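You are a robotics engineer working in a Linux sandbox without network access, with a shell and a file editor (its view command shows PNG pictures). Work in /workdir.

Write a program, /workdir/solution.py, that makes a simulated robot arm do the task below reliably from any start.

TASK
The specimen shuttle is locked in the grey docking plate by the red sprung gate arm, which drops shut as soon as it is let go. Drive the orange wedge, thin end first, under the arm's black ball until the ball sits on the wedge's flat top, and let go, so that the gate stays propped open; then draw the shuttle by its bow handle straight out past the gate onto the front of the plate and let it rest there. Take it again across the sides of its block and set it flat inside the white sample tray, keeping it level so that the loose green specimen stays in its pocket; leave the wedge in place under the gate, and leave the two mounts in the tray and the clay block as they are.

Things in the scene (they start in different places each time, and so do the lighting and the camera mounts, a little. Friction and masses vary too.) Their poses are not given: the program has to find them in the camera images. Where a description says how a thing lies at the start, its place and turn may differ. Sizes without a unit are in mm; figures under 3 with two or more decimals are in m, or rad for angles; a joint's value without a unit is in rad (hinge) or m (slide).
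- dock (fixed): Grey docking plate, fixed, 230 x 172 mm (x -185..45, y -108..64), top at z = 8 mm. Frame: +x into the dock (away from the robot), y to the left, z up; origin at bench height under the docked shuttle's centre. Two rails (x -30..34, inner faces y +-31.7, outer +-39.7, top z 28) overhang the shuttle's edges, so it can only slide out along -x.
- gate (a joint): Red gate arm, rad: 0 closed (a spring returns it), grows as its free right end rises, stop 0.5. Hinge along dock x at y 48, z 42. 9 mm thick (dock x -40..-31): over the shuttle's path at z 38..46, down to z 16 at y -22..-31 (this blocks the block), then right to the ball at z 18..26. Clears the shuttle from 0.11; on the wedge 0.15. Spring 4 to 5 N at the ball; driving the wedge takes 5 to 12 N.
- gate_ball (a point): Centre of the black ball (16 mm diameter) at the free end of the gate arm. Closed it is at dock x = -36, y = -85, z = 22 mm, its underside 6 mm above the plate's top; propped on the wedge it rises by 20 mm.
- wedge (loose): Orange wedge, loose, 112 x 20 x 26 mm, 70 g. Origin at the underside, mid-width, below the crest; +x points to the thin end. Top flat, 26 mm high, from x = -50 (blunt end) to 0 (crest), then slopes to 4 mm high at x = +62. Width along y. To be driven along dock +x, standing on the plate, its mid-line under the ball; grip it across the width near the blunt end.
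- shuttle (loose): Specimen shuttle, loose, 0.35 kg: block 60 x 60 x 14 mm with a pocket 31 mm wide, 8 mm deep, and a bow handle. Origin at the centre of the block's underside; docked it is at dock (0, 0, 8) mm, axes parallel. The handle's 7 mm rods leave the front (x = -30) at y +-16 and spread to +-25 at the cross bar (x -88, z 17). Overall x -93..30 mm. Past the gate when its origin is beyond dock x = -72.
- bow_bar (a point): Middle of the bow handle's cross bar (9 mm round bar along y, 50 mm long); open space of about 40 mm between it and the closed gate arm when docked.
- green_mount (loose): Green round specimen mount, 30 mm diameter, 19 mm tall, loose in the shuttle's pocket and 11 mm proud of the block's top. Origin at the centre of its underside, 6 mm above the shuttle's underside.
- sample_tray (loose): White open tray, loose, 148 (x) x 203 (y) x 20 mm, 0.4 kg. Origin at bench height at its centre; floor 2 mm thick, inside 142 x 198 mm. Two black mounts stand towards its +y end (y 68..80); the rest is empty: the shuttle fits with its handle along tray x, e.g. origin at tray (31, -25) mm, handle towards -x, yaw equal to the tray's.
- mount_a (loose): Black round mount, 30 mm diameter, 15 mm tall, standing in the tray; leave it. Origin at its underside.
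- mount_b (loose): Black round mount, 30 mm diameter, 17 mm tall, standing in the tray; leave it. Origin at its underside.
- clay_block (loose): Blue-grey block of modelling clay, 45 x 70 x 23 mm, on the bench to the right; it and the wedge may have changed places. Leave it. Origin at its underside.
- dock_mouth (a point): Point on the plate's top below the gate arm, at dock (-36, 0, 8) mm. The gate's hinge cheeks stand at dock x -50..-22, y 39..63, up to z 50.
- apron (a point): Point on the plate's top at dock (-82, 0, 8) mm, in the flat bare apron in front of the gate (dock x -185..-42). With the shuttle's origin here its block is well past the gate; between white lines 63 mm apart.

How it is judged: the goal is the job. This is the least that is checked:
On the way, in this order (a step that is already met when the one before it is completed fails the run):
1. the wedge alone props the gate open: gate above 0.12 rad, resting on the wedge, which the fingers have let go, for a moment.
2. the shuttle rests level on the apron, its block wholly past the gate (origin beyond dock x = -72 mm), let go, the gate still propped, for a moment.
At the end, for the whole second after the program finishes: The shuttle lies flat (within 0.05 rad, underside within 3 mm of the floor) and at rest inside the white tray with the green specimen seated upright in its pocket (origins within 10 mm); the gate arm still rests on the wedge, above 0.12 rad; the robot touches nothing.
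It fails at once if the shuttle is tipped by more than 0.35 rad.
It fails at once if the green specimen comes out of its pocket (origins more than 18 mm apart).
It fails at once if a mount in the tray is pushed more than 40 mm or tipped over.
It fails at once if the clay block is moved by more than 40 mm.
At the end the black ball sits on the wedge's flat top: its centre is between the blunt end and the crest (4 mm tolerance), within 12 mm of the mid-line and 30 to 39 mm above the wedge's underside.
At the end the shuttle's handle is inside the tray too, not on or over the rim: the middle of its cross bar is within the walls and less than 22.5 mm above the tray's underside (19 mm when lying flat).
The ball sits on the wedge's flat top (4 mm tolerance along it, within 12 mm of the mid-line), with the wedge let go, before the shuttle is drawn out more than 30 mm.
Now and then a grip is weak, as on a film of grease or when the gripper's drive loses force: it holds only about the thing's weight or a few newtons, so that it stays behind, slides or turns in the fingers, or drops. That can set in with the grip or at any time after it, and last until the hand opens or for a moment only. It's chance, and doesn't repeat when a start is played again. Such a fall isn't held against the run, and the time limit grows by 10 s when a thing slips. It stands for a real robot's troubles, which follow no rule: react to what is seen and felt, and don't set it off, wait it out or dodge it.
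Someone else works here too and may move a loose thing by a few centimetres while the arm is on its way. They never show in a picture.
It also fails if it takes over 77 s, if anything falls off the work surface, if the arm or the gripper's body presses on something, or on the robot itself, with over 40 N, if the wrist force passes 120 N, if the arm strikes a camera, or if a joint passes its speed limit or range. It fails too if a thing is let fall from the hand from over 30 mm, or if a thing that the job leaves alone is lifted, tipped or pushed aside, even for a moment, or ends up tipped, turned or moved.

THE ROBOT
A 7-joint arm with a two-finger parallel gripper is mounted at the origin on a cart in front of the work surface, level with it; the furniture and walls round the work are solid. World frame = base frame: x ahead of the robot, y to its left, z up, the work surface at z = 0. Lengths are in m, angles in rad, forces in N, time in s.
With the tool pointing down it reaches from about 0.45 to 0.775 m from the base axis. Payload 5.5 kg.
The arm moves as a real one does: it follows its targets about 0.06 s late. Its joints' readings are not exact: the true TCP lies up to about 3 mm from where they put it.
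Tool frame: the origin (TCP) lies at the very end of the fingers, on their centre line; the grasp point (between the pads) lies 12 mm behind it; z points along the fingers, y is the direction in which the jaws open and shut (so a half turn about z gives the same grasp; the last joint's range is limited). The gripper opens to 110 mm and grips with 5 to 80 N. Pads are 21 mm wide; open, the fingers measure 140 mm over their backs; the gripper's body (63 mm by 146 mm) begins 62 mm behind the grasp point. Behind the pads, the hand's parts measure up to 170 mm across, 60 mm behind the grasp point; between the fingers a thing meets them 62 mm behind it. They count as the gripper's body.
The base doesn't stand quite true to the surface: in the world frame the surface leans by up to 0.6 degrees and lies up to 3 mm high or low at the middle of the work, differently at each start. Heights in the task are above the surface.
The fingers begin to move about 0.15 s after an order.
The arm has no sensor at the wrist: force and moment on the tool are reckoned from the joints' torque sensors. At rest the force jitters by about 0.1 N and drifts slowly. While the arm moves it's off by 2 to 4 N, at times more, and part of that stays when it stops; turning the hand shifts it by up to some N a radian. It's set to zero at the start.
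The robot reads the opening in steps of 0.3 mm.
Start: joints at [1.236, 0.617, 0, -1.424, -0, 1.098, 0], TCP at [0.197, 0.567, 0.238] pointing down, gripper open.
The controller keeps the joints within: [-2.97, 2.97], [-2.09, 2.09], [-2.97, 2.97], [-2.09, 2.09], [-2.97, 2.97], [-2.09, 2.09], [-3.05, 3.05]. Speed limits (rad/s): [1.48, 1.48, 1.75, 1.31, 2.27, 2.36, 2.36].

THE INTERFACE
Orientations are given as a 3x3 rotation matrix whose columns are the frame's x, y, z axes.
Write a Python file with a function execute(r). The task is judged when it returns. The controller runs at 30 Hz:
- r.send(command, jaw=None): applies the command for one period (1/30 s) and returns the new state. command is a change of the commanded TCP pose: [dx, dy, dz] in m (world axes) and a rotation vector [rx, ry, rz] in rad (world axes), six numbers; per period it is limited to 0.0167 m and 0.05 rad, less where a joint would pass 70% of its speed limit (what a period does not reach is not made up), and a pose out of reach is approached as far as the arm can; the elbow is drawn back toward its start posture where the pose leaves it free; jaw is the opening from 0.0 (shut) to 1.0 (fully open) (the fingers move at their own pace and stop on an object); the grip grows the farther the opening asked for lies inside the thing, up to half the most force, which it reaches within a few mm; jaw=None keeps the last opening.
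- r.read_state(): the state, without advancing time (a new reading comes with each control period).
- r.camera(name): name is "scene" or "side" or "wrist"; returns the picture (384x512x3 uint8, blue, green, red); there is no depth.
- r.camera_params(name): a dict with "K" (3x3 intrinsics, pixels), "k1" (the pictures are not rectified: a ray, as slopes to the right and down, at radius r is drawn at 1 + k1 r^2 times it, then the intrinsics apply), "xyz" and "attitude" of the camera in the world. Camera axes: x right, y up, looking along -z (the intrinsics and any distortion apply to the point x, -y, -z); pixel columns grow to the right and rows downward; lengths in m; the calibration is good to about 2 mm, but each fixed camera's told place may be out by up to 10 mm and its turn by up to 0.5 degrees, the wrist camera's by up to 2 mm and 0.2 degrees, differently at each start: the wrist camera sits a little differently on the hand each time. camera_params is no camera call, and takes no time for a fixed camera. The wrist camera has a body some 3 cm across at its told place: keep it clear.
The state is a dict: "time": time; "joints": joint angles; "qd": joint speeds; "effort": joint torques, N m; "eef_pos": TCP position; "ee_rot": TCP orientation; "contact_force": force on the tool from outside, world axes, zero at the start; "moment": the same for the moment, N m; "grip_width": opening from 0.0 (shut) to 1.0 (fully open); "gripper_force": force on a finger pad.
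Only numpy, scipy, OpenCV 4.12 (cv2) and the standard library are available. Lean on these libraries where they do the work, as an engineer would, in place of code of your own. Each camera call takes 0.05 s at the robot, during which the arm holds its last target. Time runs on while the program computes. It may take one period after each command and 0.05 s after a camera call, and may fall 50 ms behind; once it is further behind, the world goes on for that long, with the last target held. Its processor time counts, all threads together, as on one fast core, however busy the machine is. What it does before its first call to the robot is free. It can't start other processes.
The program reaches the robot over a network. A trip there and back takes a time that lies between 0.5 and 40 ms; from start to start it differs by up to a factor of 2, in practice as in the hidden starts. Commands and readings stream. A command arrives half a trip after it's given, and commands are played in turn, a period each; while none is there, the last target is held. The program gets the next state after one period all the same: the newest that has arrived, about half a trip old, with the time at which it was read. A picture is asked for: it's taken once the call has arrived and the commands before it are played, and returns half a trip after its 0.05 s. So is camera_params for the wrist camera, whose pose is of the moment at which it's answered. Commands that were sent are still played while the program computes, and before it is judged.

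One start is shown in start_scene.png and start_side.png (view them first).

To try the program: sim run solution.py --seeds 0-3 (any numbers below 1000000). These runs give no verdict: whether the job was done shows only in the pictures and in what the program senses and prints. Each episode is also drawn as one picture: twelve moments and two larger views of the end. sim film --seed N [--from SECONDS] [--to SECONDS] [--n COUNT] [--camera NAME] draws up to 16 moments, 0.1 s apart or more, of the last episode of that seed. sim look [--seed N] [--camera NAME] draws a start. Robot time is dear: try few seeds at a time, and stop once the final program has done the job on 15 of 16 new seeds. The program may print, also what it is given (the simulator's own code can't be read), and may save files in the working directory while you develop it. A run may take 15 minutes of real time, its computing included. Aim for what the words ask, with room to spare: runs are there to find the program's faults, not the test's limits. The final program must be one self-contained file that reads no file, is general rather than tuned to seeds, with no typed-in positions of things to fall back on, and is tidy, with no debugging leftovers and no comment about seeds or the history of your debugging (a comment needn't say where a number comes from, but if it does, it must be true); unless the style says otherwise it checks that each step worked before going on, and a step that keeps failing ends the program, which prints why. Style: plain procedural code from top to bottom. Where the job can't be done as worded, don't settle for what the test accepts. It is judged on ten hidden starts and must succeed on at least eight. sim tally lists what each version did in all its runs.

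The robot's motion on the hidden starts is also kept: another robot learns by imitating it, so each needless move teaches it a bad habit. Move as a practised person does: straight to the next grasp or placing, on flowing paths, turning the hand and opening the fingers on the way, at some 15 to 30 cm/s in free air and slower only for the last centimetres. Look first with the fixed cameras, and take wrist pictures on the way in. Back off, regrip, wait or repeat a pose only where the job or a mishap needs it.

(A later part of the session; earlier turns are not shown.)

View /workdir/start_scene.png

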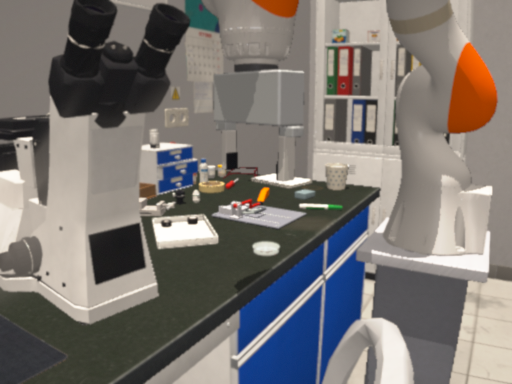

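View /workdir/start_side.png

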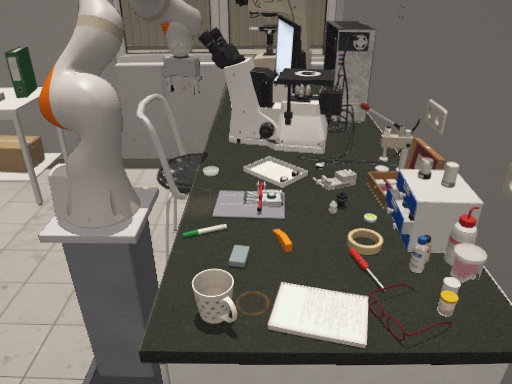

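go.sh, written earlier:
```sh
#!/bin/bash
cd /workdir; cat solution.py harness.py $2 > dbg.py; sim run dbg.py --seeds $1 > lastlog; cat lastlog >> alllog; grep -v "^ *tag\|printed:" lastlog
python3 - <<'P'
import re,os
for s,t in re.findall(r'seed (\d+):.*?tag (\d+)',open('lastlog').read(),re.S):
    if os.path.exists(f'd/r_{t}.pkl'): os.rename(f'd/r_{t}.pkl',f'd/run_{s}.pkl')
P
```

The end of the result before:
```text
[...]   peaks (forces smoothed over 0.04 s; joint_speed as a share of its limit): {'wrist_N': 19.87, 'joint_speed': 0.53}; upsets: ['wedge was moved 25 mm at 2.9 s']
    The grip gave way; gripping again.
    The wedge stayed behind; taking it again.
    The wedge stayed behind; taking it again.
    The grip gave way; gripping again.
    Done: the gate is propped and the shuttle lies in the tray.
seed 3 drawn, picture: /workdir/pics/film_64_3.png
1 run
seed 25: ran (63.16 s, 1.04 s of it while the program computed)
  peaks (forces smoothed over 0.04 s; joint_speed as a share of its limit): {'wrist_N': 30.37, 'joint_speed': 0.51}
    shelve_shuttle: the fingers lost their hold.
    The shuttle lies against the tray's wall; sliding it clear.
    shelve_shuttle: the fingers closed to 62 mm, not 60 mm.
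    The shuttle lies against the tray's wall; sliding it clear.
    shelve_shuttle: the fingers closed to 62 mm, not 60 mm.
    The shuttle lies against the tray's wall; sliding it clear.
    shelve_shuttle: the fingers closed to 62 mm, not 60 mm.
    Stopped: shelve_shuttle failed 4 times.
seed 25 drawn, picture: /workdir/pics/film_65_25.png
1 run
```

```bash
cd /workdir && cat solution.py
```

```bash
cd /workdir && cat go.sh harness.py f_sh.py f_weak.py; cat stat.py_ show.py; sim tally | tail -30
```

```text
"""Prop the gate with the wedge, draw the shuttle out and set it in the sample tray.

A pose is [x, y, z, yaw, pitch, roll] in the world (m, rad). The hand's pose is that of its TCP;
with all angles zero the fingers point down, the jaws open along y and the wrist camera is on
the +x side.
"""
from types import SimpleNamespace

import cv2
import numpy as np
from scipy.ndimage import maximum_filter1d
from scipy.optimize import least_squares
from scipy.spatial.transform import Rotation

MM = 0.001
PERIOD = 1 / 30
TRIES = 4


class Failure(Exception):
    """The job cannot go on; the message says why."""


class Mishap(Exception):
    """One try at a step went wrong; the step may be tried again."""


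# ---------------------------------------------------------------- geometry

def rotation(pose):
    return Rotation.from_euler("ZYX", pose[3:])


def wrap(angle):
    return (angle + np.pi) % (2 * np.pi) - np.pi


def offset(pose, x=0.0, y=0.0, z=0.0, yaw=0.0):
    """The pose moved along its own level axes and turned about the vertical."""
    c, s = np.cos(pose[3]), np.sin(pose[3])
    return pose + [c * x - s * y, s * x + c * y, z, yaw, 0, 0]


def relative(base, pose):
    """The (x, y, z, yaw) that offset() needs to get from base to pose."""
    c, s = np.cos(base[3]), np.sin(base[3])
    dx, dy, dz, turn = (pose - base)[:4]
    return np.array([c * dx + s * dy, c * dy - s * dx, dz, wrap(turn)])


def at_height(pose, z):
    return np.r_[pose[:2], z, pose[3:]]


def level(pose):
    return np.r_[pose[:4], 0, 0]


def placed(pose, points):
    return points @ rotation(pose).as_matrix().T + pose[:3]


def box(xs, ys, zs):
    return np.array([[x, y, z] for x in xs for y in ys for z in zs]) * MM


# Convex solids in their owners' frames, given by their corners.
RING = [(np.cos(a), np.sin(a)) for a in np.linspace(0, 2 * np.pi, 24, endpoint=False)]
PLATE = box((-185, 45), (-108, 64), (1, 6))  # its rounded edges lie below its top
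GATE = box((-40, -31), (-75, 48), (22, 46))
TRAY = box((-74, 74), (-101.5, 101.5), (0, 20))
WEDGE = np.vstack([box((-50, 0), (-10, 10), (0, 26)), box((62,), (-10, 10), (0, 4))])
BLOCK = box((-30, 30), (-30, 30), (0, 14))
BLOCK_TOP = box((-30, 30), (-30, 30), (13.5,))
BAR = np.array([[-88 + radius * c, side * y, 17 + radius * s] for c, s in RING[::2]
                for side in (-1, 1) for radius, y in ((4.5, 25), (3.7, 27.5), (1.6, 29.2))]) * MM
SPECIMEN = np.array([[15 * c, 15 * s, z] for c, s in RING for z in (12, 22.5)]) * MM  # rounded at the top


# ---------------------------------------------------------------- seeing

# How far a guessed pose may be out, for refine(): in place only, in turn too, in height too.
SHIFTED = np.array([0.02, 0.02, 1e-5, 1e-5, 1e-5, 1e-5])
TURNED = np.array([0.02, 0.02, 1e-5, 0.2, 1e-5, 1e-5])
LYING = np.array([0.02, 0.02, 0.005, 0.2, 0.003, 0.003])


def make_view(picture, params):
    """A picture with its calibration and, for each colour that the job looks for, two maps.

    `areas` (0 to 1) say where a colour is; `shades` fall sharply at a thing's outline.
    """
    blue, green, red = cv2.split(picture.astype(np.float32))
    grey = (blue + green + red) / 3
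    is_red = (red - green > 40) & (green - blue < 0.15 * (red - blue))
    orange = np.where(is_red, 0, red - blue)
    greenness = cv2.GaussianBlur(green - red, (0, 0), 1)
    green_disc = cv2.morphologyEx(greenness, cv2.MORPH_CLOSE, np.ones((45, 45)))  # fills its pale top
    brightness = np.log(grey + 10)
    thin_dark = cv2.morphologyEx(brightness, cv2.MORPH_BLACKHAT, np.ones((27, 27)))
    areas = {"light": (brightness - np.log(60)) / 1.2, "dark": thin_dark / 0.5, "green": green_disc / 20,
             "orange": (orange - 65) / 40, "red": is_red}
    return SimpleNamespace(
        K=params["K"], k1=params["k1"], xyz=params["xyz"], attitude=params["attitude"],
        hidden=np.zeros(grey.shape, np.uint8),
        areas={colour: np.clip(area, 0, 1) for colour, area in areas.items()},
        shades={"light": 80 * brightness, "dark": -2 * grey, "orange": orange,
                "green": 3 * (green - red) - grey / 2})


def project(view, points):
    local = (points - view.xyz) @ view.attitude
    slopes = local[..., :2] * [1, -1] / np.maximum(-local[..., 2:], 0.01)
    radius2 = np.minimum((slopes ** 2).sum(-1, keepdims=True), 1.5)
    return slopes * (1 + view.k1 * radius2) * np.diag(view.K)[:2] + view.K[:2, 2]


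def hide(view, points):
    """Leave out the part of the picture that a convex solid covers."""
    hull = cv2.convexHull(project(view, points).astype(np.int32))
    cv2.fillConvexPoly(view.hidden, hull, 1)
    cv2.polylines(view.hidden, [hull], True, 1, 8)


def sample(view, image, pixels):
    """The image's values at the pixels; NaN where they are hidden or outside the picture."""
    image = np.where(view.hidden, np.float32(np.nan), image.astype(np.float32))
    return cv2.remap(image, pixels.astype(np.float32), None, cv2.INTER_LINEAR, borderValue=np.nan)


def top_view(view, colour, pixels):
    """The colour's map at the pixels, with a neutral value where it is unknown.

    Lightness changes with shade and exposure, so it counts only against its surroundings.
    """
    top = sample(view, view.areas[colour], pixels)
    if colour != "light":
        return np.nan_to_num(top, nan=0.3)
    known = cv2.blur(np.isfinite(top).astype(np.float32), (15, 15))
    return np.nan_to_num(top - cv2.blur(np.nan_to_num(top), (15, 15)) / np.maximum(known, 1e-3))


def search(view, parts, guess, span, yaws, cell):
    """Match the parts' silhouettes against a top view of the picture, within span of the guess.

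    parts is a list of (solid, colour). Returns each yaw's best score (at most 1) and pose.
    """
    height = guess[2] + parts[0][0][:, 2].mean()
    outlines = []
    for yaw in yaws:
        outlines.append([])
        for solid, _ in parts:
            rays = placed(np.r_[guess[:3], yaw, guess[4:]], solid) - view.xyz
            cast = view.xyz + rays * (height - view.xyz[2]) / rays[:, 2:]
            outlines[-1].append((cast - guess[:3])[:, :2] / cell)
    half = int(max(np.abs(corners).max() for row in outlines for corners in row)) + 5
    reach = int(span / cell)
    steps = np.arange(-half - reach, half + reach + 1) * cell
    x, y = np.meshgrid(guess[0] + steps, guess[1] + steps)
    pixels = project(view, np.dstack([x, y, np.full_like(x, height)]))
    tops = [top_view(view, colour, pixels) for _, colour in parts]
    band = np.ones((7, 7))
    scores, poses = [], []
    for yaw, row in zip(yaws, outlines):
        match = 0
        for top, corners in zip(tops, row):
            inside = np.zeros((2 * half + 1, 2 * half + 1), np.float32)
            hull = cv2.convexHull(np.round((corners + half) * 16).astype(np.int32))
            cv2.fillConvexPoly(inside, hull, 1, shift=4)
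            inner, outer = inside - cv2.erode(inside, band), cv2.dilate(inside, band) - inside
            template = inner / inner.sum() - outer / outer.sum()
            match = match + cv2.matchTemplate(top, template, cv2.TM_CCORR) / len(parts)
        _, score, _, (column, line) = cv2.minMaxLoc(match)
        scores.append(score)
        shift = (np.array([column, line]) - reach) * cell
        poses.append(np.r_[guess[:2] + shift, guess[2], yaw, guess[4:]])
    return np.array(scores), np.array(poses)


def outline_edges(view, solid, colour, pose, window):
    """Points on the solid's visible outline, their outward normals and the edge found near each.

    The edge is given as a pixel, NaN where there is none within the window.
    """
    corners = project(view, placed(pose, solid))
    order = cv2.convexHull(corners.astype(np.float32), returnPoints=False).ravel()
    points, normals = [], []
    for a, b in zip(order, np.roll(order, -1)):
        side = corners[b] - corners[a]
        length = np.hypot(*side)
        count = int(np.clip(length / 4, 1, 40))
        share = (np.arange(count)[:, None] + 0.5) / count
        points.append(solid[a] + share * (solid[b] - solid[a]))
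        normals.append(np.tile([side[1] / length, -side[0] / length], (count, 1)))
    points, normals = np.vstack(points), np.vstack(normals)
    pixels = project(view, placed(pose, points))
    steps = np.arange(-window - 1, window + 2)
    profiles = sample(view, view.shades[colour], pixels[:, None] + steps[:, None] * normals[:, None])
    drop = profiles[:, :-2] - profiles[:, 2:]
    visible = np.isfinite(drop[:, window - 2:window + 3]).all(1)
    drop = np.nan_to_num(drop)
    peak = (drop * np.exp(-0.5 * (steps[1:-1] / window) ** 2))[:, 1:-1].argmax(1) + 1
    before, at, after = (drop[np.arange(len(drop)), peak + k] for k in (-1, 0, 1))
    fraction = np.clip(0.5 * (after - before) / np.maximum(2 * at - before - after, 1e-3), -1, 1)
    distance = np.where(at > 14, peak - window + fraction, np.nan)
    edges = pixels + distance[:, None] * normals
    return points[visible], normals[visible], edges[visible]


def refine(view, parts, guess, spread, windows=(12, 6, 3)):
    """Fit the parts' outlines to the picture's edges; spread says how far to trust the guess.

    Bright things look a little fatter than they are, so a seventh unknown widens the outline.
    Returns the pose and how well the worst part's visible outline lies on edges, from 0 to 1.
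    """
    pose, change = guess, np.zeros(7)
    for window in windows:
        found = [outline_edges(view, solid, colour, pose, window) for solid, colour in parts]
        points, normals, edges = (np.vstack(column) for column in zip(*found))
        seen = np.isfinite(edges[:, 0])
        if seen.sum() < 12:
            return guess, 0.0

        def misfit(change):
            pixels = project(view, placed(guess + change[:6] * spread, points[seen]))
            gaps = ((pixels - edges[seen]) * normals[seen]).sum(1) + 0.5 * change[6]
            return np.r_[np.arcsinh(gaps * 4 / window), change]  # far edges count for little

        fit = least_squares(misfit, change, method="lm", ftol=1e-4, max_nfev=80)
        change = fit.x
        pose = guess + change[:6] * spread
    closeness = np.zeros(len(points))
    closeness[seen] = np.exp(-0.5 * fit.fun[:-7] ** 2)
    by_part = np.split(closeness, np.cumsum([len(part[0]) for part in found])[:-1])
    return pose, min(part.sum() / max(len(part), 8) for part in by_part)


def orange_spot(view):
    """Where the largest orange patch on the bench within the arm's reach lies, or None."""
    mask = (view.areas["orange"] > 0.7).astype(np.uint8)
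    _, _, stats, centres = cv2.connectedComponentsWithStats(mask)
    for blob in np.argsort(-stats[1:, cv2.CC_STAT_AREA]) + 1:
        right, down = cv2.undistortPoints(centres[blob], view.K, np.r_[view.k1, 0, 0, 0]).ravel()
        ray = view.attitude @ [right, -down, -1]
        x, y, _ = view.xyz + ray * (12 * MM - view.xyz[2]) / ray[2]
        if stats[blob, cv2.CC_STAT_AREA] >= 15 and ray[2] < 0 and x > 0.25 and np.hypot(x, y) < 0.8:
            return np.array([x, y, 0, 0, 0, 0])
    return None


def survey_wedge(views):
    """The wedge's rough pose from the fixed cameras; the steepest view comes first."""
    yaws = np.radians(np.arange(0, 360, 6))
    spots = [(view, orange_spot(view)) for view in views]
    matches = [search(view, [(WEDGE, "orange")], spot, 0.04, yaws, 2.5 * MM)
               for view, spot in spots if spot is not None]
    if not matches:
        raise Failure("the fixed cameras do not show the wedge")
    best = sum(scores ** 3 for scores, _ in matches).argmax()
    clear = [poses for scores, poses in matches if scores[best] > 0.45]
    return clear[0][best] if clear else max(matches, key=lambda match: match[0][best])[1][best]


def survey_dock(view):
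    """The dock's rough pose, sought over the whole reach in front of the robot."""
    mid_reach = np.array([0.61, 0, 0, 0, 0, 0])
    scores, poses = search(view, [(PLATE, "light"), (GATE, "red")], mid_reach, 0.25,
                           np.radians(np.arange(-24, 25, 4)), 5 * MM)
    dock, support = refine(view, [(PLATE, "light")], poses[scores.argmax()], TURNED, (6, 4, 3))
    if support < 0.4:
        raise Failure("the side camera does not show the dock")
    return dock


def survey_tray(view, dock):
    """The tray's rough pose, to the left of the dock, with the mounts at its +y end."""
    hide(view, placed(dock, PLATE))
    scores, poses = search(view, [(TRAY, "light")], offset(dock, -0.08, 0.32), 0.24,
                           np.radians(np.arange(0, 180, 6)), 6 * MM)
    tray, support = refine(view, [(TRAY, "light")], poses[scores.argmax()], TURNED, (6, 4, 3))
    if support < 0.4:
        raise Failure("the side camera does not show the tray")
    strip = box(range(-58, 59, 2), range(56, 90, 2), (13,))
    ends = [tray, offset(tray, yaw=np.pi)]
    greys = [sample(view, view.shades["light"], project(view, placed(end, strip))[None]) for end in ends]
    return ends[np.argmin([np.nanpercentile(grey, 4) for grey in greys])]


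def find_wedge(view, guess, turn, spread, either_way=False):
    """The wedge in a wrist picture, near the guess and turned from it by up to `turn`."""
    parts = [(WEDGE, "orange")]
    scores, poses = search(view, parts, guess, 0.09, guess[3] + np.arange(-turn, turn + 0.01, 0.1), 2.5 * MM)
    wedge, support = refine(view, parts, poses[scores.argmax()], spread)
    if either_way:  # from above its two ends look much alike
        other, other_support = refine(view, parts, offset(poses[scores.argmax()], 12 * MM, yaw=np.pi), spread)
        if other_support > support + 0.05:
            wedge, support = other, other_support
    if support < 0.55:
        raise Mishap("the wedge is not seen standing upright")
    return wedge


def find_dock(view, guess, spread):
    dock, support = refine(view, [(PLATE, "light")], guess, spread, (20, 8, 3))
    if support < 0.5:
        raise Mishap("the dock is not seen")
    return dock


def find_tray(view, guess):
    parts = [(TRAY, "light")]
    scores, poses = search(view, parts, guess, 0.08, guess[3] + np.linspace(-0.4, 0.4, 11), 3 * MM)
    tray, support = refine(view, parts, poses[scores.argmax()], LYING)
    if support < 0.55:
        raise Mishap("the tray is not seen")
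    return tray


def find_shuttle(view, guess, fallen=False):
    """The shuttle in a wrist picture: the specimen gives its place, the cross bar its turn.

    A fallen shuttle may be turned further, or lie on the dark bench, where the block shows
    better than the bar. If neither shows, the guess's turn is kept.
    """
    specimen = (SPECIMEN, "green")
    partners = [(BAR, "dark"), (BLOCK_TOP, "light")] if fallen else [(BAR, "dark")]
    yaws = guess[3] + (np.linspace(-0.7, 0.7, 29) if fallen else np.linspace(-0.2, 0.2, 9))
    place = search(view, [specimen], guess, 0.12, [guess[3]], 2 * MM)[1][0]
    fits = []
    for partner in partners:
        scores, poses = search(view, [specimen, partner], place, 6 * MM, yaws, 2 * MM)
        peaks = np.flatnonzero(scores == maximum_filter1d(scores, 5))
< truncated lines 333-521 >
...attitude"]))
    hide(view, placed(hand, box((-32, 32), (-85, 85), (88, 92))))
    for side in (-1, 1):
        inner = side * width(arm) / MM / 2
        hide(view, placed(hand, box((-10, 10), (inner, inner + side * 15), (1, 72))))
    return view, hand


def lean_to_reach(pose):
    """How far the wrist must lean outward for the TCP to get this close to the base."""
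    return 1.1 * max(0.0, INNER_REACH - np.hypot(*pose[:2])) / HAND_LENGTH


# ---------------------------------------------------------------- the job

BALL_X, BALL_Y = -36 * MM, -85 * MM  # in the dock's frame
PLATE_TOP = 8 * MM
WEDGE_GRIP = -42 * MM  # along the wedge, where the fingers take it
BALL_ENTRY = 78 * MM  # along the wedge, the ball's place before the drive
BALL_SEAT = -17 * MM  # and after it
BAR_X = -88 * MM  # in the shuttle's frame
DRAWN = -88 * MM  # the shuttle's place on the apron
WEDGE_OPENING, BAR_OPENING = 37 * MM, 27 * MM
CARRY = 34 * MM  # a load's underside above the bench: over the clay, the mounts and the tray's rim
HOVER = 75 * MM  # the TCP above the bench: over the raised gate


def wedge_in_lane(dock, ball_at):
    """The wedge's pose on the plate with the ball at the given place along its mid-line."""
    return offset(dock, BALL_X - ball_at, BALL_Y, PLATE_TOP)


def ball_on(wedge, dock):
    """The ball's place along and across the wedge, and the wedge's turn off the lane."""
    along, across, _, turn = relative(wedge, offset(dock, BALL_X, BALL_Y))
    return along, across, turn


def is_in_lane(wedge, dock):
    along, across, turn = ball_on(wedge, dock)
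    return along < 0.1 and abs(across) < 8 * MM and abs(turn) < 0.2


def is_propping(wedge, dock):
    along, across, _ = ball_on(wedge, dock)
    return -42 * MM < along < -6 * MM and abs(across) < 6 * MM


def wedge_grasp(arm, job):
    """The hand's pose near the blunt end, high enough to miss a pen that lies beside it.

    The last joint cannot quite make a half turn. There the hand goes on the way it is turning
    and stops a little short, and the jaws square the wedge up.
    """
    lean = lean_to_reach(offset(wedge_in_lane(job.dock, BALL_ENTRY), WEDGE_GRIP))
    hand = offset(job.wedge, WEDGE_GRIP - 0.02 * lean, z=14.5 * MM)
    bearing = np.arctan2(hand[1], hand[0])
    turn = wrap(hand[3] - bearing)
    if abs(turn) > MOST_TURN:
        turn = np.copysign(MOST_TURN, path_end(arm)[3] - bearing)
    return np.r_[hand[:3], bearing + turn, lean, 0]


def bar_grasp(shuttle, dock):
    """The hand's pose with one finger inside the bow and the camera on the wedge's side."""
    lean = lean_to_reach(offset(dock, DRAWN + BAR_X))
    return np.r_[offset(shuttle, BAR_X - 0.5 * MM - 0.01 * lean, 0, 7 * MM, -np.pi / 2)[:4], 0, -lean]


def block_grasp(shuttle):
    """The hand's pose across the block's sides, near the shuttle's centre of mass."""
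    return np.r_[offset(shuttle, -10 * MM, z=4 * MM)[:4], 0, 0]


def berth(tray, yaw):
    """The shuttle's pose in the middle of the tray's free floor, square to it and nearest to yaw.

    The block never faces the mounts: the camera could see neither end wall of the tray then.
    """
    turn = min(wrap(tray[3] + np.radians([0, 180, 270]) - yaw), key=abs)
    return offset(offset(tray, 0, -23 * MM, 2 * MM, yaw + turn - tray[3]), 31.5 * MM)


def swing_in(arm, job):
    """Head for the wedge by way of the dock, and measure the dock in passing."""
    start, grasp = path_end(arm), wedge_grasp(arm, job)
    arm.opening = WEDGE_OPENING
    move(arm, np.r_[0.49, job.dock[1], 0.17, (start + 0.68 * (grasp - start))[3:]], 0.28, leave=4)
    view, _ = look(arm)
    scores, poses = search(view, [(PLATE, "light")], job.dock, 0.06,
                           job.dock[3] + np.linspace(-0.06, 0.06, 3), 4 * MM)
    dock = find_dock(view, poses[scores.argmax()], TURNED)
    error = np.r_[(dock - job.dock)[:2], 0, 0, 0, 0]  # the side camera's, so much the same for all
    job.dock, job.wedge, job.tray = dock, job.wedge + error, job.tray + error
    job.shuttle = offset(dock, z=PLATE_TOP)


def take(arm, job, name, size):
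    """Grip the named thing and note where it lies in the hand."""
    grip(arm, size)
    job.load, job.in_hand = name, relative(path_end(arm), getattr(job, name))


def load_pose(job, hand):
    return offset(level(hand), *job.in_hand)


def hand_to_bring(arm, job, goal):
    """The hand's pose that brings its load to the goal."""
    hand = path_end(arm)
    return np.r_[offset(goal, *relative(load_pose(job, hand), hand))[:4], hand[4:]]


def check_wedge_in_hand(arm, job):
    """See that the wedge is still as it was gripped; returns the view with the wedge left out."""
    view, hand = look(arm)
    expected = load_pose(job, hand)
    wedge, support = refine(view, [(WEDGE, "orange")], expected, LYING)
    if support < 0.7 or np.abs(wedge - expected)[:3].max() > 8 * MM:
        raise Mishap("the wedge has slipped in the fingers")
    job.in_hand = relative(hand, at_height(wedge, expected[2]))
    hide(view, placed(wedge, WEDGE))
    return view


def carry_wedge(arm, job, wary):
    """Lift the gripped wedge, bring it to the lane and stand it on the plate before the ball."""
    along, across, _, _ = relative(job.dock, job.wedge)
    on_plate = along > PLATE[:, 0].min() and across > PLATE[:, 1].min()
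    job.dock[2] = job.wedge[2] - on_plate * PLATE_TOP  # the bench's height, as the wedge gives it
    lift(arm, offset(path_end(arm), z=CARRY), 0.15, leave=4)
    check_wedge_in_hand(arm, job)
    entry = at_height(wedge_in_lane(job.dock, BALL_ENTRY), job.dock[2] + CARRY)
    move(arm, hand_to_bring(arm, job, entry), 0.2, leave=4, pivot=48 * MM)
    job.dock = find_dock(check_wedge_in_hand(arm, job), job.dock, SHIFTED)
    set_down(arm, hand_to_bring(arm, job, wedge_in_lane(job.dock, BALL_ENTRY)),
             (12 if wary else 3) * MM, 5.5 * MM)


def drive_wedge(arm, job):
    """Push the gripped wedge under the ball and let go; if it stays behind, take it again."""
    for _ in range(TRIES):
        seated = at_height(wedge_in_lane(job.dock, BALL_SEAT), load_pose(job, path_end(arm))[2])
        overreach = max(0.0, -job.in_hand[0] - WEDGE_GRIP - 2 * MM)  # keeps the fingers off the ball
        arm.ride = np.median(arm.forces[-30:], axis=0)[2] + 8
        move(arm, hand_to_bring(arm, job, offset(seated, -overreach)), 0.08, firm=True)
        job.wedge, job.load = load_pose(job, path_end(arm)), None
        release(arm, WEDGE_OPENING)
        job.wedge = find_wedge(look(arm)[0], job.wedge, 0.2, TURNED)
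        if is_propping(job.wedge, job.dock):
            return
        if not is_in_lane(job.wedge, job.dock):
            break
        print("The wedge stayed behind; taking it again.")
        move(arm, at_height(wedge_grasp(arm, job), path_end(arm)[2]), 0.15, leave=2)
        take(arm, job, "wedge", 20 * MM)
    raise Mishap("the ball is not on the wedge's flat")


def look_at_handle(arm, job):
    arm.opening = BAR_OPENING
    move(arm, at_height(bar_grasp(job.shuttle, job.dock), HOVER), leave=4)
    view, _ = look(arm)
    job.dock = level(find_dock(view, job.dock, LYING))
    job.shuttle = find_shuttle(view, at_height(job.shuttle, job.dock[2] + PLATE_TOP))
    return view


def look_at_block(arm, job, height):
    arm.opening = 84 * MM
    move(arm, at_height(block_grasp(job.shuttle), height), leave=4)
    return look(arm)[0]


def prop_gate(arm, job, again):
    """Fetch the wedge and drive it under the ball; the hand ends above the shuttle's handle."""
    arm.opening = WEDGE_OPENING
    for _ in range(TRIES):  # a wedge far from where it was expected gets a closer look
        hover = at_height(wedge_grasp(arm, job), 0.1)
        move(arm, hover, 0.28, leave=2)
        view, _ = look(arm)
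        job.wedge = level(find_wedge(view, job.wedge, np.pi / 2 if again else 0.6, LYING, either_way=True))
        grasp = wedge_grasp(arm, job)
        if np.linalg.norm((grasp - hover)[:2]) < 0.06 and abs(grasp[3] - hover[3]) < 1:
            break
    reach_down(arm, grasp, by_feel=again * 7 * MM)
    squared = offset(level(grasp), relative(grasp, job.wedge)[0])  # as the closing jaws leave it
    job.wedge = at_height(squared, job.wedge[2])
    take(arm, job, "wedge", 20 * MM)
    if not is_in_lane(job.wedge, job.dock):
        carry_wedge(arm, job, wary=again)
    drive_wedge(arm, job)
    move(arm, at_height(offset(path_end(arm), -5 * MM), HOVER), 0.18, leave=8)
    view = look_at_handle(arm, job)
    job.wedge = find_wedge(view, at_height(job.wedge, job.dock[2] + PLATE_TOP), 0.2, TURNED)
    if not is_propping(job.wedge, job.dock):
        raise Mishap("the wedge did not stay under the ball")


def draw_shuttle(arm, job, again):
    """Draw the shuttle onto the apron and let go; the hand ends above its block."""
    if again:
        look_at_handle(arm, job)
    reach_down(arm, bar_grasp(job.shuttle, job.dock))
    take(arm, job, "shuttle", 9 * MM)
    arm.ride = upward_force(arm) + 8
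    apron = offset(job.dock, DRAWN, z=PLATE_TOP)
    move(arm, bar_grasp(apron, job.dock), 0.1)
    job.shuttle, job.load = apron, None
    release(arm, BAR_OPENING)
    move(arm, at_height(path_end(arm), 0.055), 0.18, leave=8)
    job.shuttle = find_shuttle(look_at_block(arm, job, HOVER), apron)
    if relative(job.dock, job.shuttle)[0] > -76 * MM:
        raise Mishap("the shuttle is not past the gate")


def carry_shuttle(arm, job):
    """Lift the gripped shuttle and carry it, level and low, to above its berth in the tray."""
    height = max(job.dock[2] + CARRY, job.shuttle[2] + 20 * MM)
    along, across, _, _ = relative(job.dock, job.shuttle)
    if across < 0.09:  # the gate's hinge stands between here and the tray
        clear = min(along, DRAWN - 6 * MM)
        lifted = at_height(offset(job.dock, clear, across), height)
        lift(arm, hand_to_bring(arm, job, lifted), 0.1, leave=6)
        move(arm, hand_to_bring(arm, job, offset(lifted, -4 * MM, 0.115 - across)), 0.2, leave=RAMP - 1)
    else:
        lift(arm, hand_to_bring(arm, job, at_height(job.shuttle, height)), 0.1, leave=3)
    move(arm, hand_to_bring(arm, job, at_height(berth(job.tray, job.shuttle[3]), height)), 0.2, leave=4)


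def meets_tray(shuttle, tray):
    """Whether the open fingers, or the block between them, would meet the tray's walls or mounts."""
    strip = box((-22, 2), range(-59, 60, 2), (0,))
    x, y, _ = placed(np.r_[relative(tray, shuttle), 0, 0], strip).T / MM
    on_tray = (np.abs(x) < 76) & (np.abs(y) < 104)
    on_free_floor = (np.abs(x) < 69) & (y > -97) & (y < 53)
    return np.any(on_tray & ~on_free_floor)


def make_room(arm, job):
    """Slide a fallen shuttle sideways by its handle if a finger has no room beside the block."""
    shifts = [shift for shift in np.arange(-12, 13) * 5 * MM
              if not meets_tray(offset(job.shuttle, y=shift), job.tray)]
    shift = min(shifts, key=abs, default=0)
    if shift == 0:
        return
    print("The shuttle lies against the tray's wall; sliding it clear.")
    arm.opening = BAR_OPENING
    grasp = bar_grasp(job.shuttle, job.dock)
    move(arm, at_height(grasp, 0.06), leave=4)
    reach_down(arm, grasp, by_feel=15 * MM)
    take(arm, job, "shuttle", 9 * MM)
    job.shuttle, job.load = offset(job.shuttle, y=shift), None
    move(arm, at_height(bar_grasp(job.shuttle, job.dock), path_end(arm)[2]), 0.06)
    release(arm, BAR_OPENING)
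    move(arm, at_height(path_end(arm), 0.055), 0.18, leave=8)
    job.shuttle = find_shuttle(look_at_block(arm, job, 0.11), job.shuttle, fallen=True)


def shelve_shuttle(arm, job, again):
    """Take the shuttle by its block, set it in the tray, rise and see that it lies inside."""
    if again:
        job.shuttle = find_shuttle(look_at_block(arm, job, 0.11), job.shuttle, fallen=True)
        make_room(arm, job)
        reach_down(arm, block_grasp(job.shuttle), by_feel=18 * MM)
        feel_down(arm, job.dock[2] - 5 * MM, 9 * MM)  # its height is not seen well enough
        job.shuttle[2] = path_end(arm)[2]
        move(arm, block_grasp(job.shuttle), leave=2)
    else:
        reach_down(arm, block_grasp(job.shuttle))
    take(arm, job, "shuttle", 60 * MM)
    carry_shuttle(arm, job)

    view, hand = look(arm)
    held, support = refine(view, [(SPECIMEN, "green")], load_pose(job, hand), SHIFTED)
    slipped = support < 0.6 or np.linalg.norm((held - load_pose(job, hand))[:2]) > 4 * MM
    hide(view, placed(held, BLOCK))
    job.tray = level(find_tray(view, at_height(job.tray, job.dock[2])))
    if not slipped:
        job.in_hand = relative(hand, held)
    goal = berth(job.tray, held[3])
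    set_down(arm, hand_to_bring(arm, job, goal), (14 if again or slipped else 6) * MM, 9 * MM)
    job.shuttle, job.load = goal, None
    release(arm, 78 * MM)

    move(arm, at_height(path_end(arm), 0.1), 0.2)
    view, _ = look(arm)
    job.tray = level(find_tray(view, job.tray))
    job.shuttle = find_shuttle(view, at_height(goal, job.tray[2] + 2 * MM))
    corners = placed(np.r_[relative(job.tray, job.shuttle), 0, 0], np.vstack([BLOCK, BAR]))
    if np.any(np.abs(corners[:, :2]) > np.array([70, 98]) * MM):
        raise Mishap("the shuttle does not lie inside the tray")


def back_off(arm, job):
    """After a mishap: stop, put down what is still held, let go and rise clear."""
    held, arm.held, arm.ride = arm.held, None, np.inf
    for _ in range(len(arm.steps) + 3):
        tick(arm)
    if held and width(arm) > held - 2 * MM:
        feel_down(arm, job.dock[2] + 3 * MM, 9 * MM)
    if job.load:
        setattr(job, job.load, at_height(load_pose(job, path_end(arm)), job.dock[2] + 4 * MM))
        job.load = None
    if arm.opening < width(arm) or held:
        release(arm, width(arm) + 20 * MM)
    move(arm, at_height(path_end(arm), max(path_end(arm)[2], HOVER)), 0.15, leave=5)


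def attempt(step, arm, job):
    """Do a step, backing off and trying again after each mishap."""
    for count in range(TRIES):
        try:
            return step(arm, job, again=count > 0)
        except Mishap as mishap:
            print(f"{step.__name__}: {mishap}.")
            back_off(arm, job)
    raise Failure(f"{step.__name__} failed {TRIES} times")


def execute(r):
    cv2.setNumThreads(1)
    side, scene = (make_view(r.camera(name), r.camera_params(name)) for name in ("side", "scene"))
    try:
        wedge = survey_wedge([side, scene])
        dock = survey_dock(side)
        tray = survey_tray(side, dock)
        # What is known of each thing's pose, the name of the thing held and its place in the hand.
        job = SimpleNamespace(dock=dock, wedge=wedge, tray=tray, shuttle=None, load=None, in_hand=None)
        arm = make_arm(r)
        swing_in(arm, job)
        attempt(prop_gate, arm, job)
        attempt(draw_shuttle, arm, job)
        attempt(shelve_shuttle, arm, job)
        print("Done: the gate is propped and the shuttle lies in the tray.")
    except (Failure, Mishap) as reason:
        print(f"Stopped: {reason}.")
```

```text
#!/bin/bash
cd /workdir; cat solution.py harness.py $2 > dbg.py; sim run dbg.py --seeds $1 > lastlog; cat lastlog >> alllog; grep -v "^ *tag\|printed:" lastlog
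python3 - <<'P'
import re,os
for s,t in re.findall(r'seed (\d+):.*?tag (\d+)',open('lastlog').read(),re.S):
    if os.path.exists(f'd/r_{t}.pkl'): os.rename(f'd/r_{t}.pkl',f'd/run_{s}.pkl')
P

# ---- debug harness
import pickle as _pk, traceback as _tb
_execute, _refine = execute, refine
_L = dict(log=[], fits=[], pics=[])
_make_view = make_view
def make_view(picture, params):
    v = _make_view(picture, params); v.n = len(_L['pics']); _L['pics'].append((picture, params, _R.read_state()['time'])); return v
def refine(view, parts, guess, spread, *a, **k):
    out = _refine(view, parts, guess, spread, *a, **k)
    _L['fits'].append((view.n, view.hidden.copy(), parts, guess.copy(), out[0].copy(), out[1])); return out
class _Wrap:
    def __init__(s, r): s.r = r
    def __getattr__(s, k): return getattr(s.r, k)
    def send(s, c, jaw=None):
        jaw = _fault(s, jaw)
        st = s.r.send(c, jaw=jaw); _L['log'].append((np.array(c), jaw, st)); return st
def _fault(s, jaw): return jaw
def execute(r):
    global _R
    np.set_printoptions(precision=1, suppress=True, linewidth=150)
    _R = r
    tag = '%05d' % int(abs(r.camera_params('side')['xyz'][0]) * 1e7 % 1e5); print('tag', tag)
    try: _execute(_Wrap(r))
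    except Exception: print(_tb.format_exc())
    _pk.dump(_L, open(f'/workdir/d/r_{tag}.pkl', 'wb'))
_F=dict(n=0,k=0)
def _fault(s,jaw):
    # let the shuttle go in mid carry, once
    if jaw is not None and abs(jaw*110-56)<.1 and s.r.read_state()['eef_pos'][2]>.033: _F['n']+=1
    if _AT<=_F['n'] and _F['k']<4: _F['k']+=1; return 61/110
    return jaw
# report a weak pad force once in each of: wedge lift, drive, shuttle lift
_F=dict(seen=set())
_send=_Wrap.send
def _send2(s,c,jaw=None):
    st=_send(s,c,jaw); j=round(jaw*110)
    key=None
    if st['gripper_force']>30:
        if c[2]>.0015 and j in (16,56): key=('lift',j)
        if j in (15,16) and c[0]>.002 and abs(c[2])<1e-4 and st['eef_pos'][2]<.03:
            _F['n']=_F.get('n',0)+1
            if _F['n']==12: key='drive'
    if key and key not in _F['seen']:
        _F['seen'].add(key); st=dict(st,gripper_force=8.)
    return st
_Wrap.send=_send2
import sys,pickle,numpy as np
np.set_printoptions(precision=1,suppress=True,linewidth=200)
for sd in sys.argv[1:]:
    L=pickle.load(open(f'd/run_{sd}.pkl','rb')); print('== seed',sd)
    for m,hid,parts,g,pose,sup in L['fits'][2:]:
        n='+'.join(c for _,c in parts)
        if n=='light': n='dock' if parts[0][0][0,0]<-.1 else 'tray'
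        print('%d %.1fs %s s=%.2f z=%.1f d=%s |'%(m,L['pics'][m][2],n,sup,pose[2]*1e3,(pose-g)[:4]*[1e3,1e3,1e3,57.3]))
    q=np.array([s['joints'] for _,_,s in L['log']]); print('q4 min %.2f q7 %.2f %.2f'%(q[:,3].min(),q[:,6].min(),q[:,6].max()))
import sys,pickle,cv2,numpy as np,solution as S,viz
np.set_printoptions(precision=3,suppress=True,linewidth=170)
L=pickle.load(open(f'd/run_{sys.argv[1]}.pkl','rb')); T=[]
for n,(im,p,t) in enumerate(L['pics']):
    v=S.make_view(im,p); items=[]
    for m,hid,parts,g,pose,sup in L['fits']:
        if m==n:
            v.hidden=hid; items+=[(s,pose) for s,_ in parts]; print(n,round(t,2),[c for _,c in parts],len(parts[0][0]),pose*[1e3,1e3,1e3,1,1,1],'d',(pose-g)*[1e3,1e3,1e3,1,1,1],round(sup,2))
    if n>=2: T.append(viz.draw(S,im,v,items)); cv2.putText(T[-1],f'{n} t={t:.1f}',(5,378),0,.5,(0,255,255))
cv2.imwrite('a.png',viz.grid(T[-12:],3))
if len(sys.argv)>2:
    a,b,k=map(float,sys.argv[2:5])
    np.set_printoptions(precision=1)
    for c,j,s in [x for x in L['log'] if a<=x[2]['time']<=b][::int(k)]:
        print('%.2f'%s['time'],c[:3]*1e3,s['eef_pos']*1e3,'F',s['contact_force'],'M',s['moment']*10,'w %.1f j %.0f g %.1f q4 %.2f q7 %.2f'%(s['grip_width']*110,j*110,s['gripper_force'],s['joints'][3],s['joints'][6]))
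versions 1-7: 33 runs
version 8, dbg.py: 4 runs, on seeds 4,8,11,14; peak wrist force 51 N, highest fall 0 mm, largest shift of a thing to be left alone 0 mm
version 9, dbg.py: 6 runs, on seeds 1-4,7,14; peak wrist force 73 N, highest fall 4 mm, largest shift of a thing to be left alone 0 mm
version 10, dbg.py: 10 runs, on seeds 3,14,20-27; peak wrist force 83 N, highest fall 5 mm, largest shift of a thing to be left alone 6 mm
version 11, dbg.py: 1 runs, on seeds 24; peak wrist force 21 N, highest fall 0 mm, largest shift of a thing to be left alone 0 mm
version 12, dbg.py: 2 runs, on seeds 21-22; peak wrist force 23 N, highest fall 16 mm, largest shift of a thing to be left alone 0 mm
version 13, dbg.py: 1 runs, on seeds 23; peak wrist force 19 N, highest fall 17 mm, largest shift of a thing to be left alone 0 mm
version 14, dbg.py: 2 runs, on seeds 25-26; peak wrist force 48 N, highest fall 9 mm, largest shift of a thing to be left alone 95 mm
version 15, dbg.py: 1 runs, on seeds 26; peak wrist force 17 N, highest fall 2 mm, largest shift of a thing to be left alone 0 mm
version 16, dbg.py: 1 runs, on seeds 25; peak wrist force 33 N, highest fall 8 mm, largest shift of a thing to be left alone 14 mm
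version 17, dbg.py: 2 runs, on seeds 20-21; peak wrist force 30 N, highest fall 18 mm, largest shift of a thing to be left alone 0 mm
version 18, dbg.py: 1 runs, on seeds 3; peak wrist force 20 N, highest fall 2 mm, largest shift of a thing to be left alone 0 mm
version 19, dbg.py: 1 runs, on seeds 25; peak wrist force 30 N, highest fall 4 mm, largest shift of a thing to be left alone 82 mm
The program as it stands hasn't run.
```

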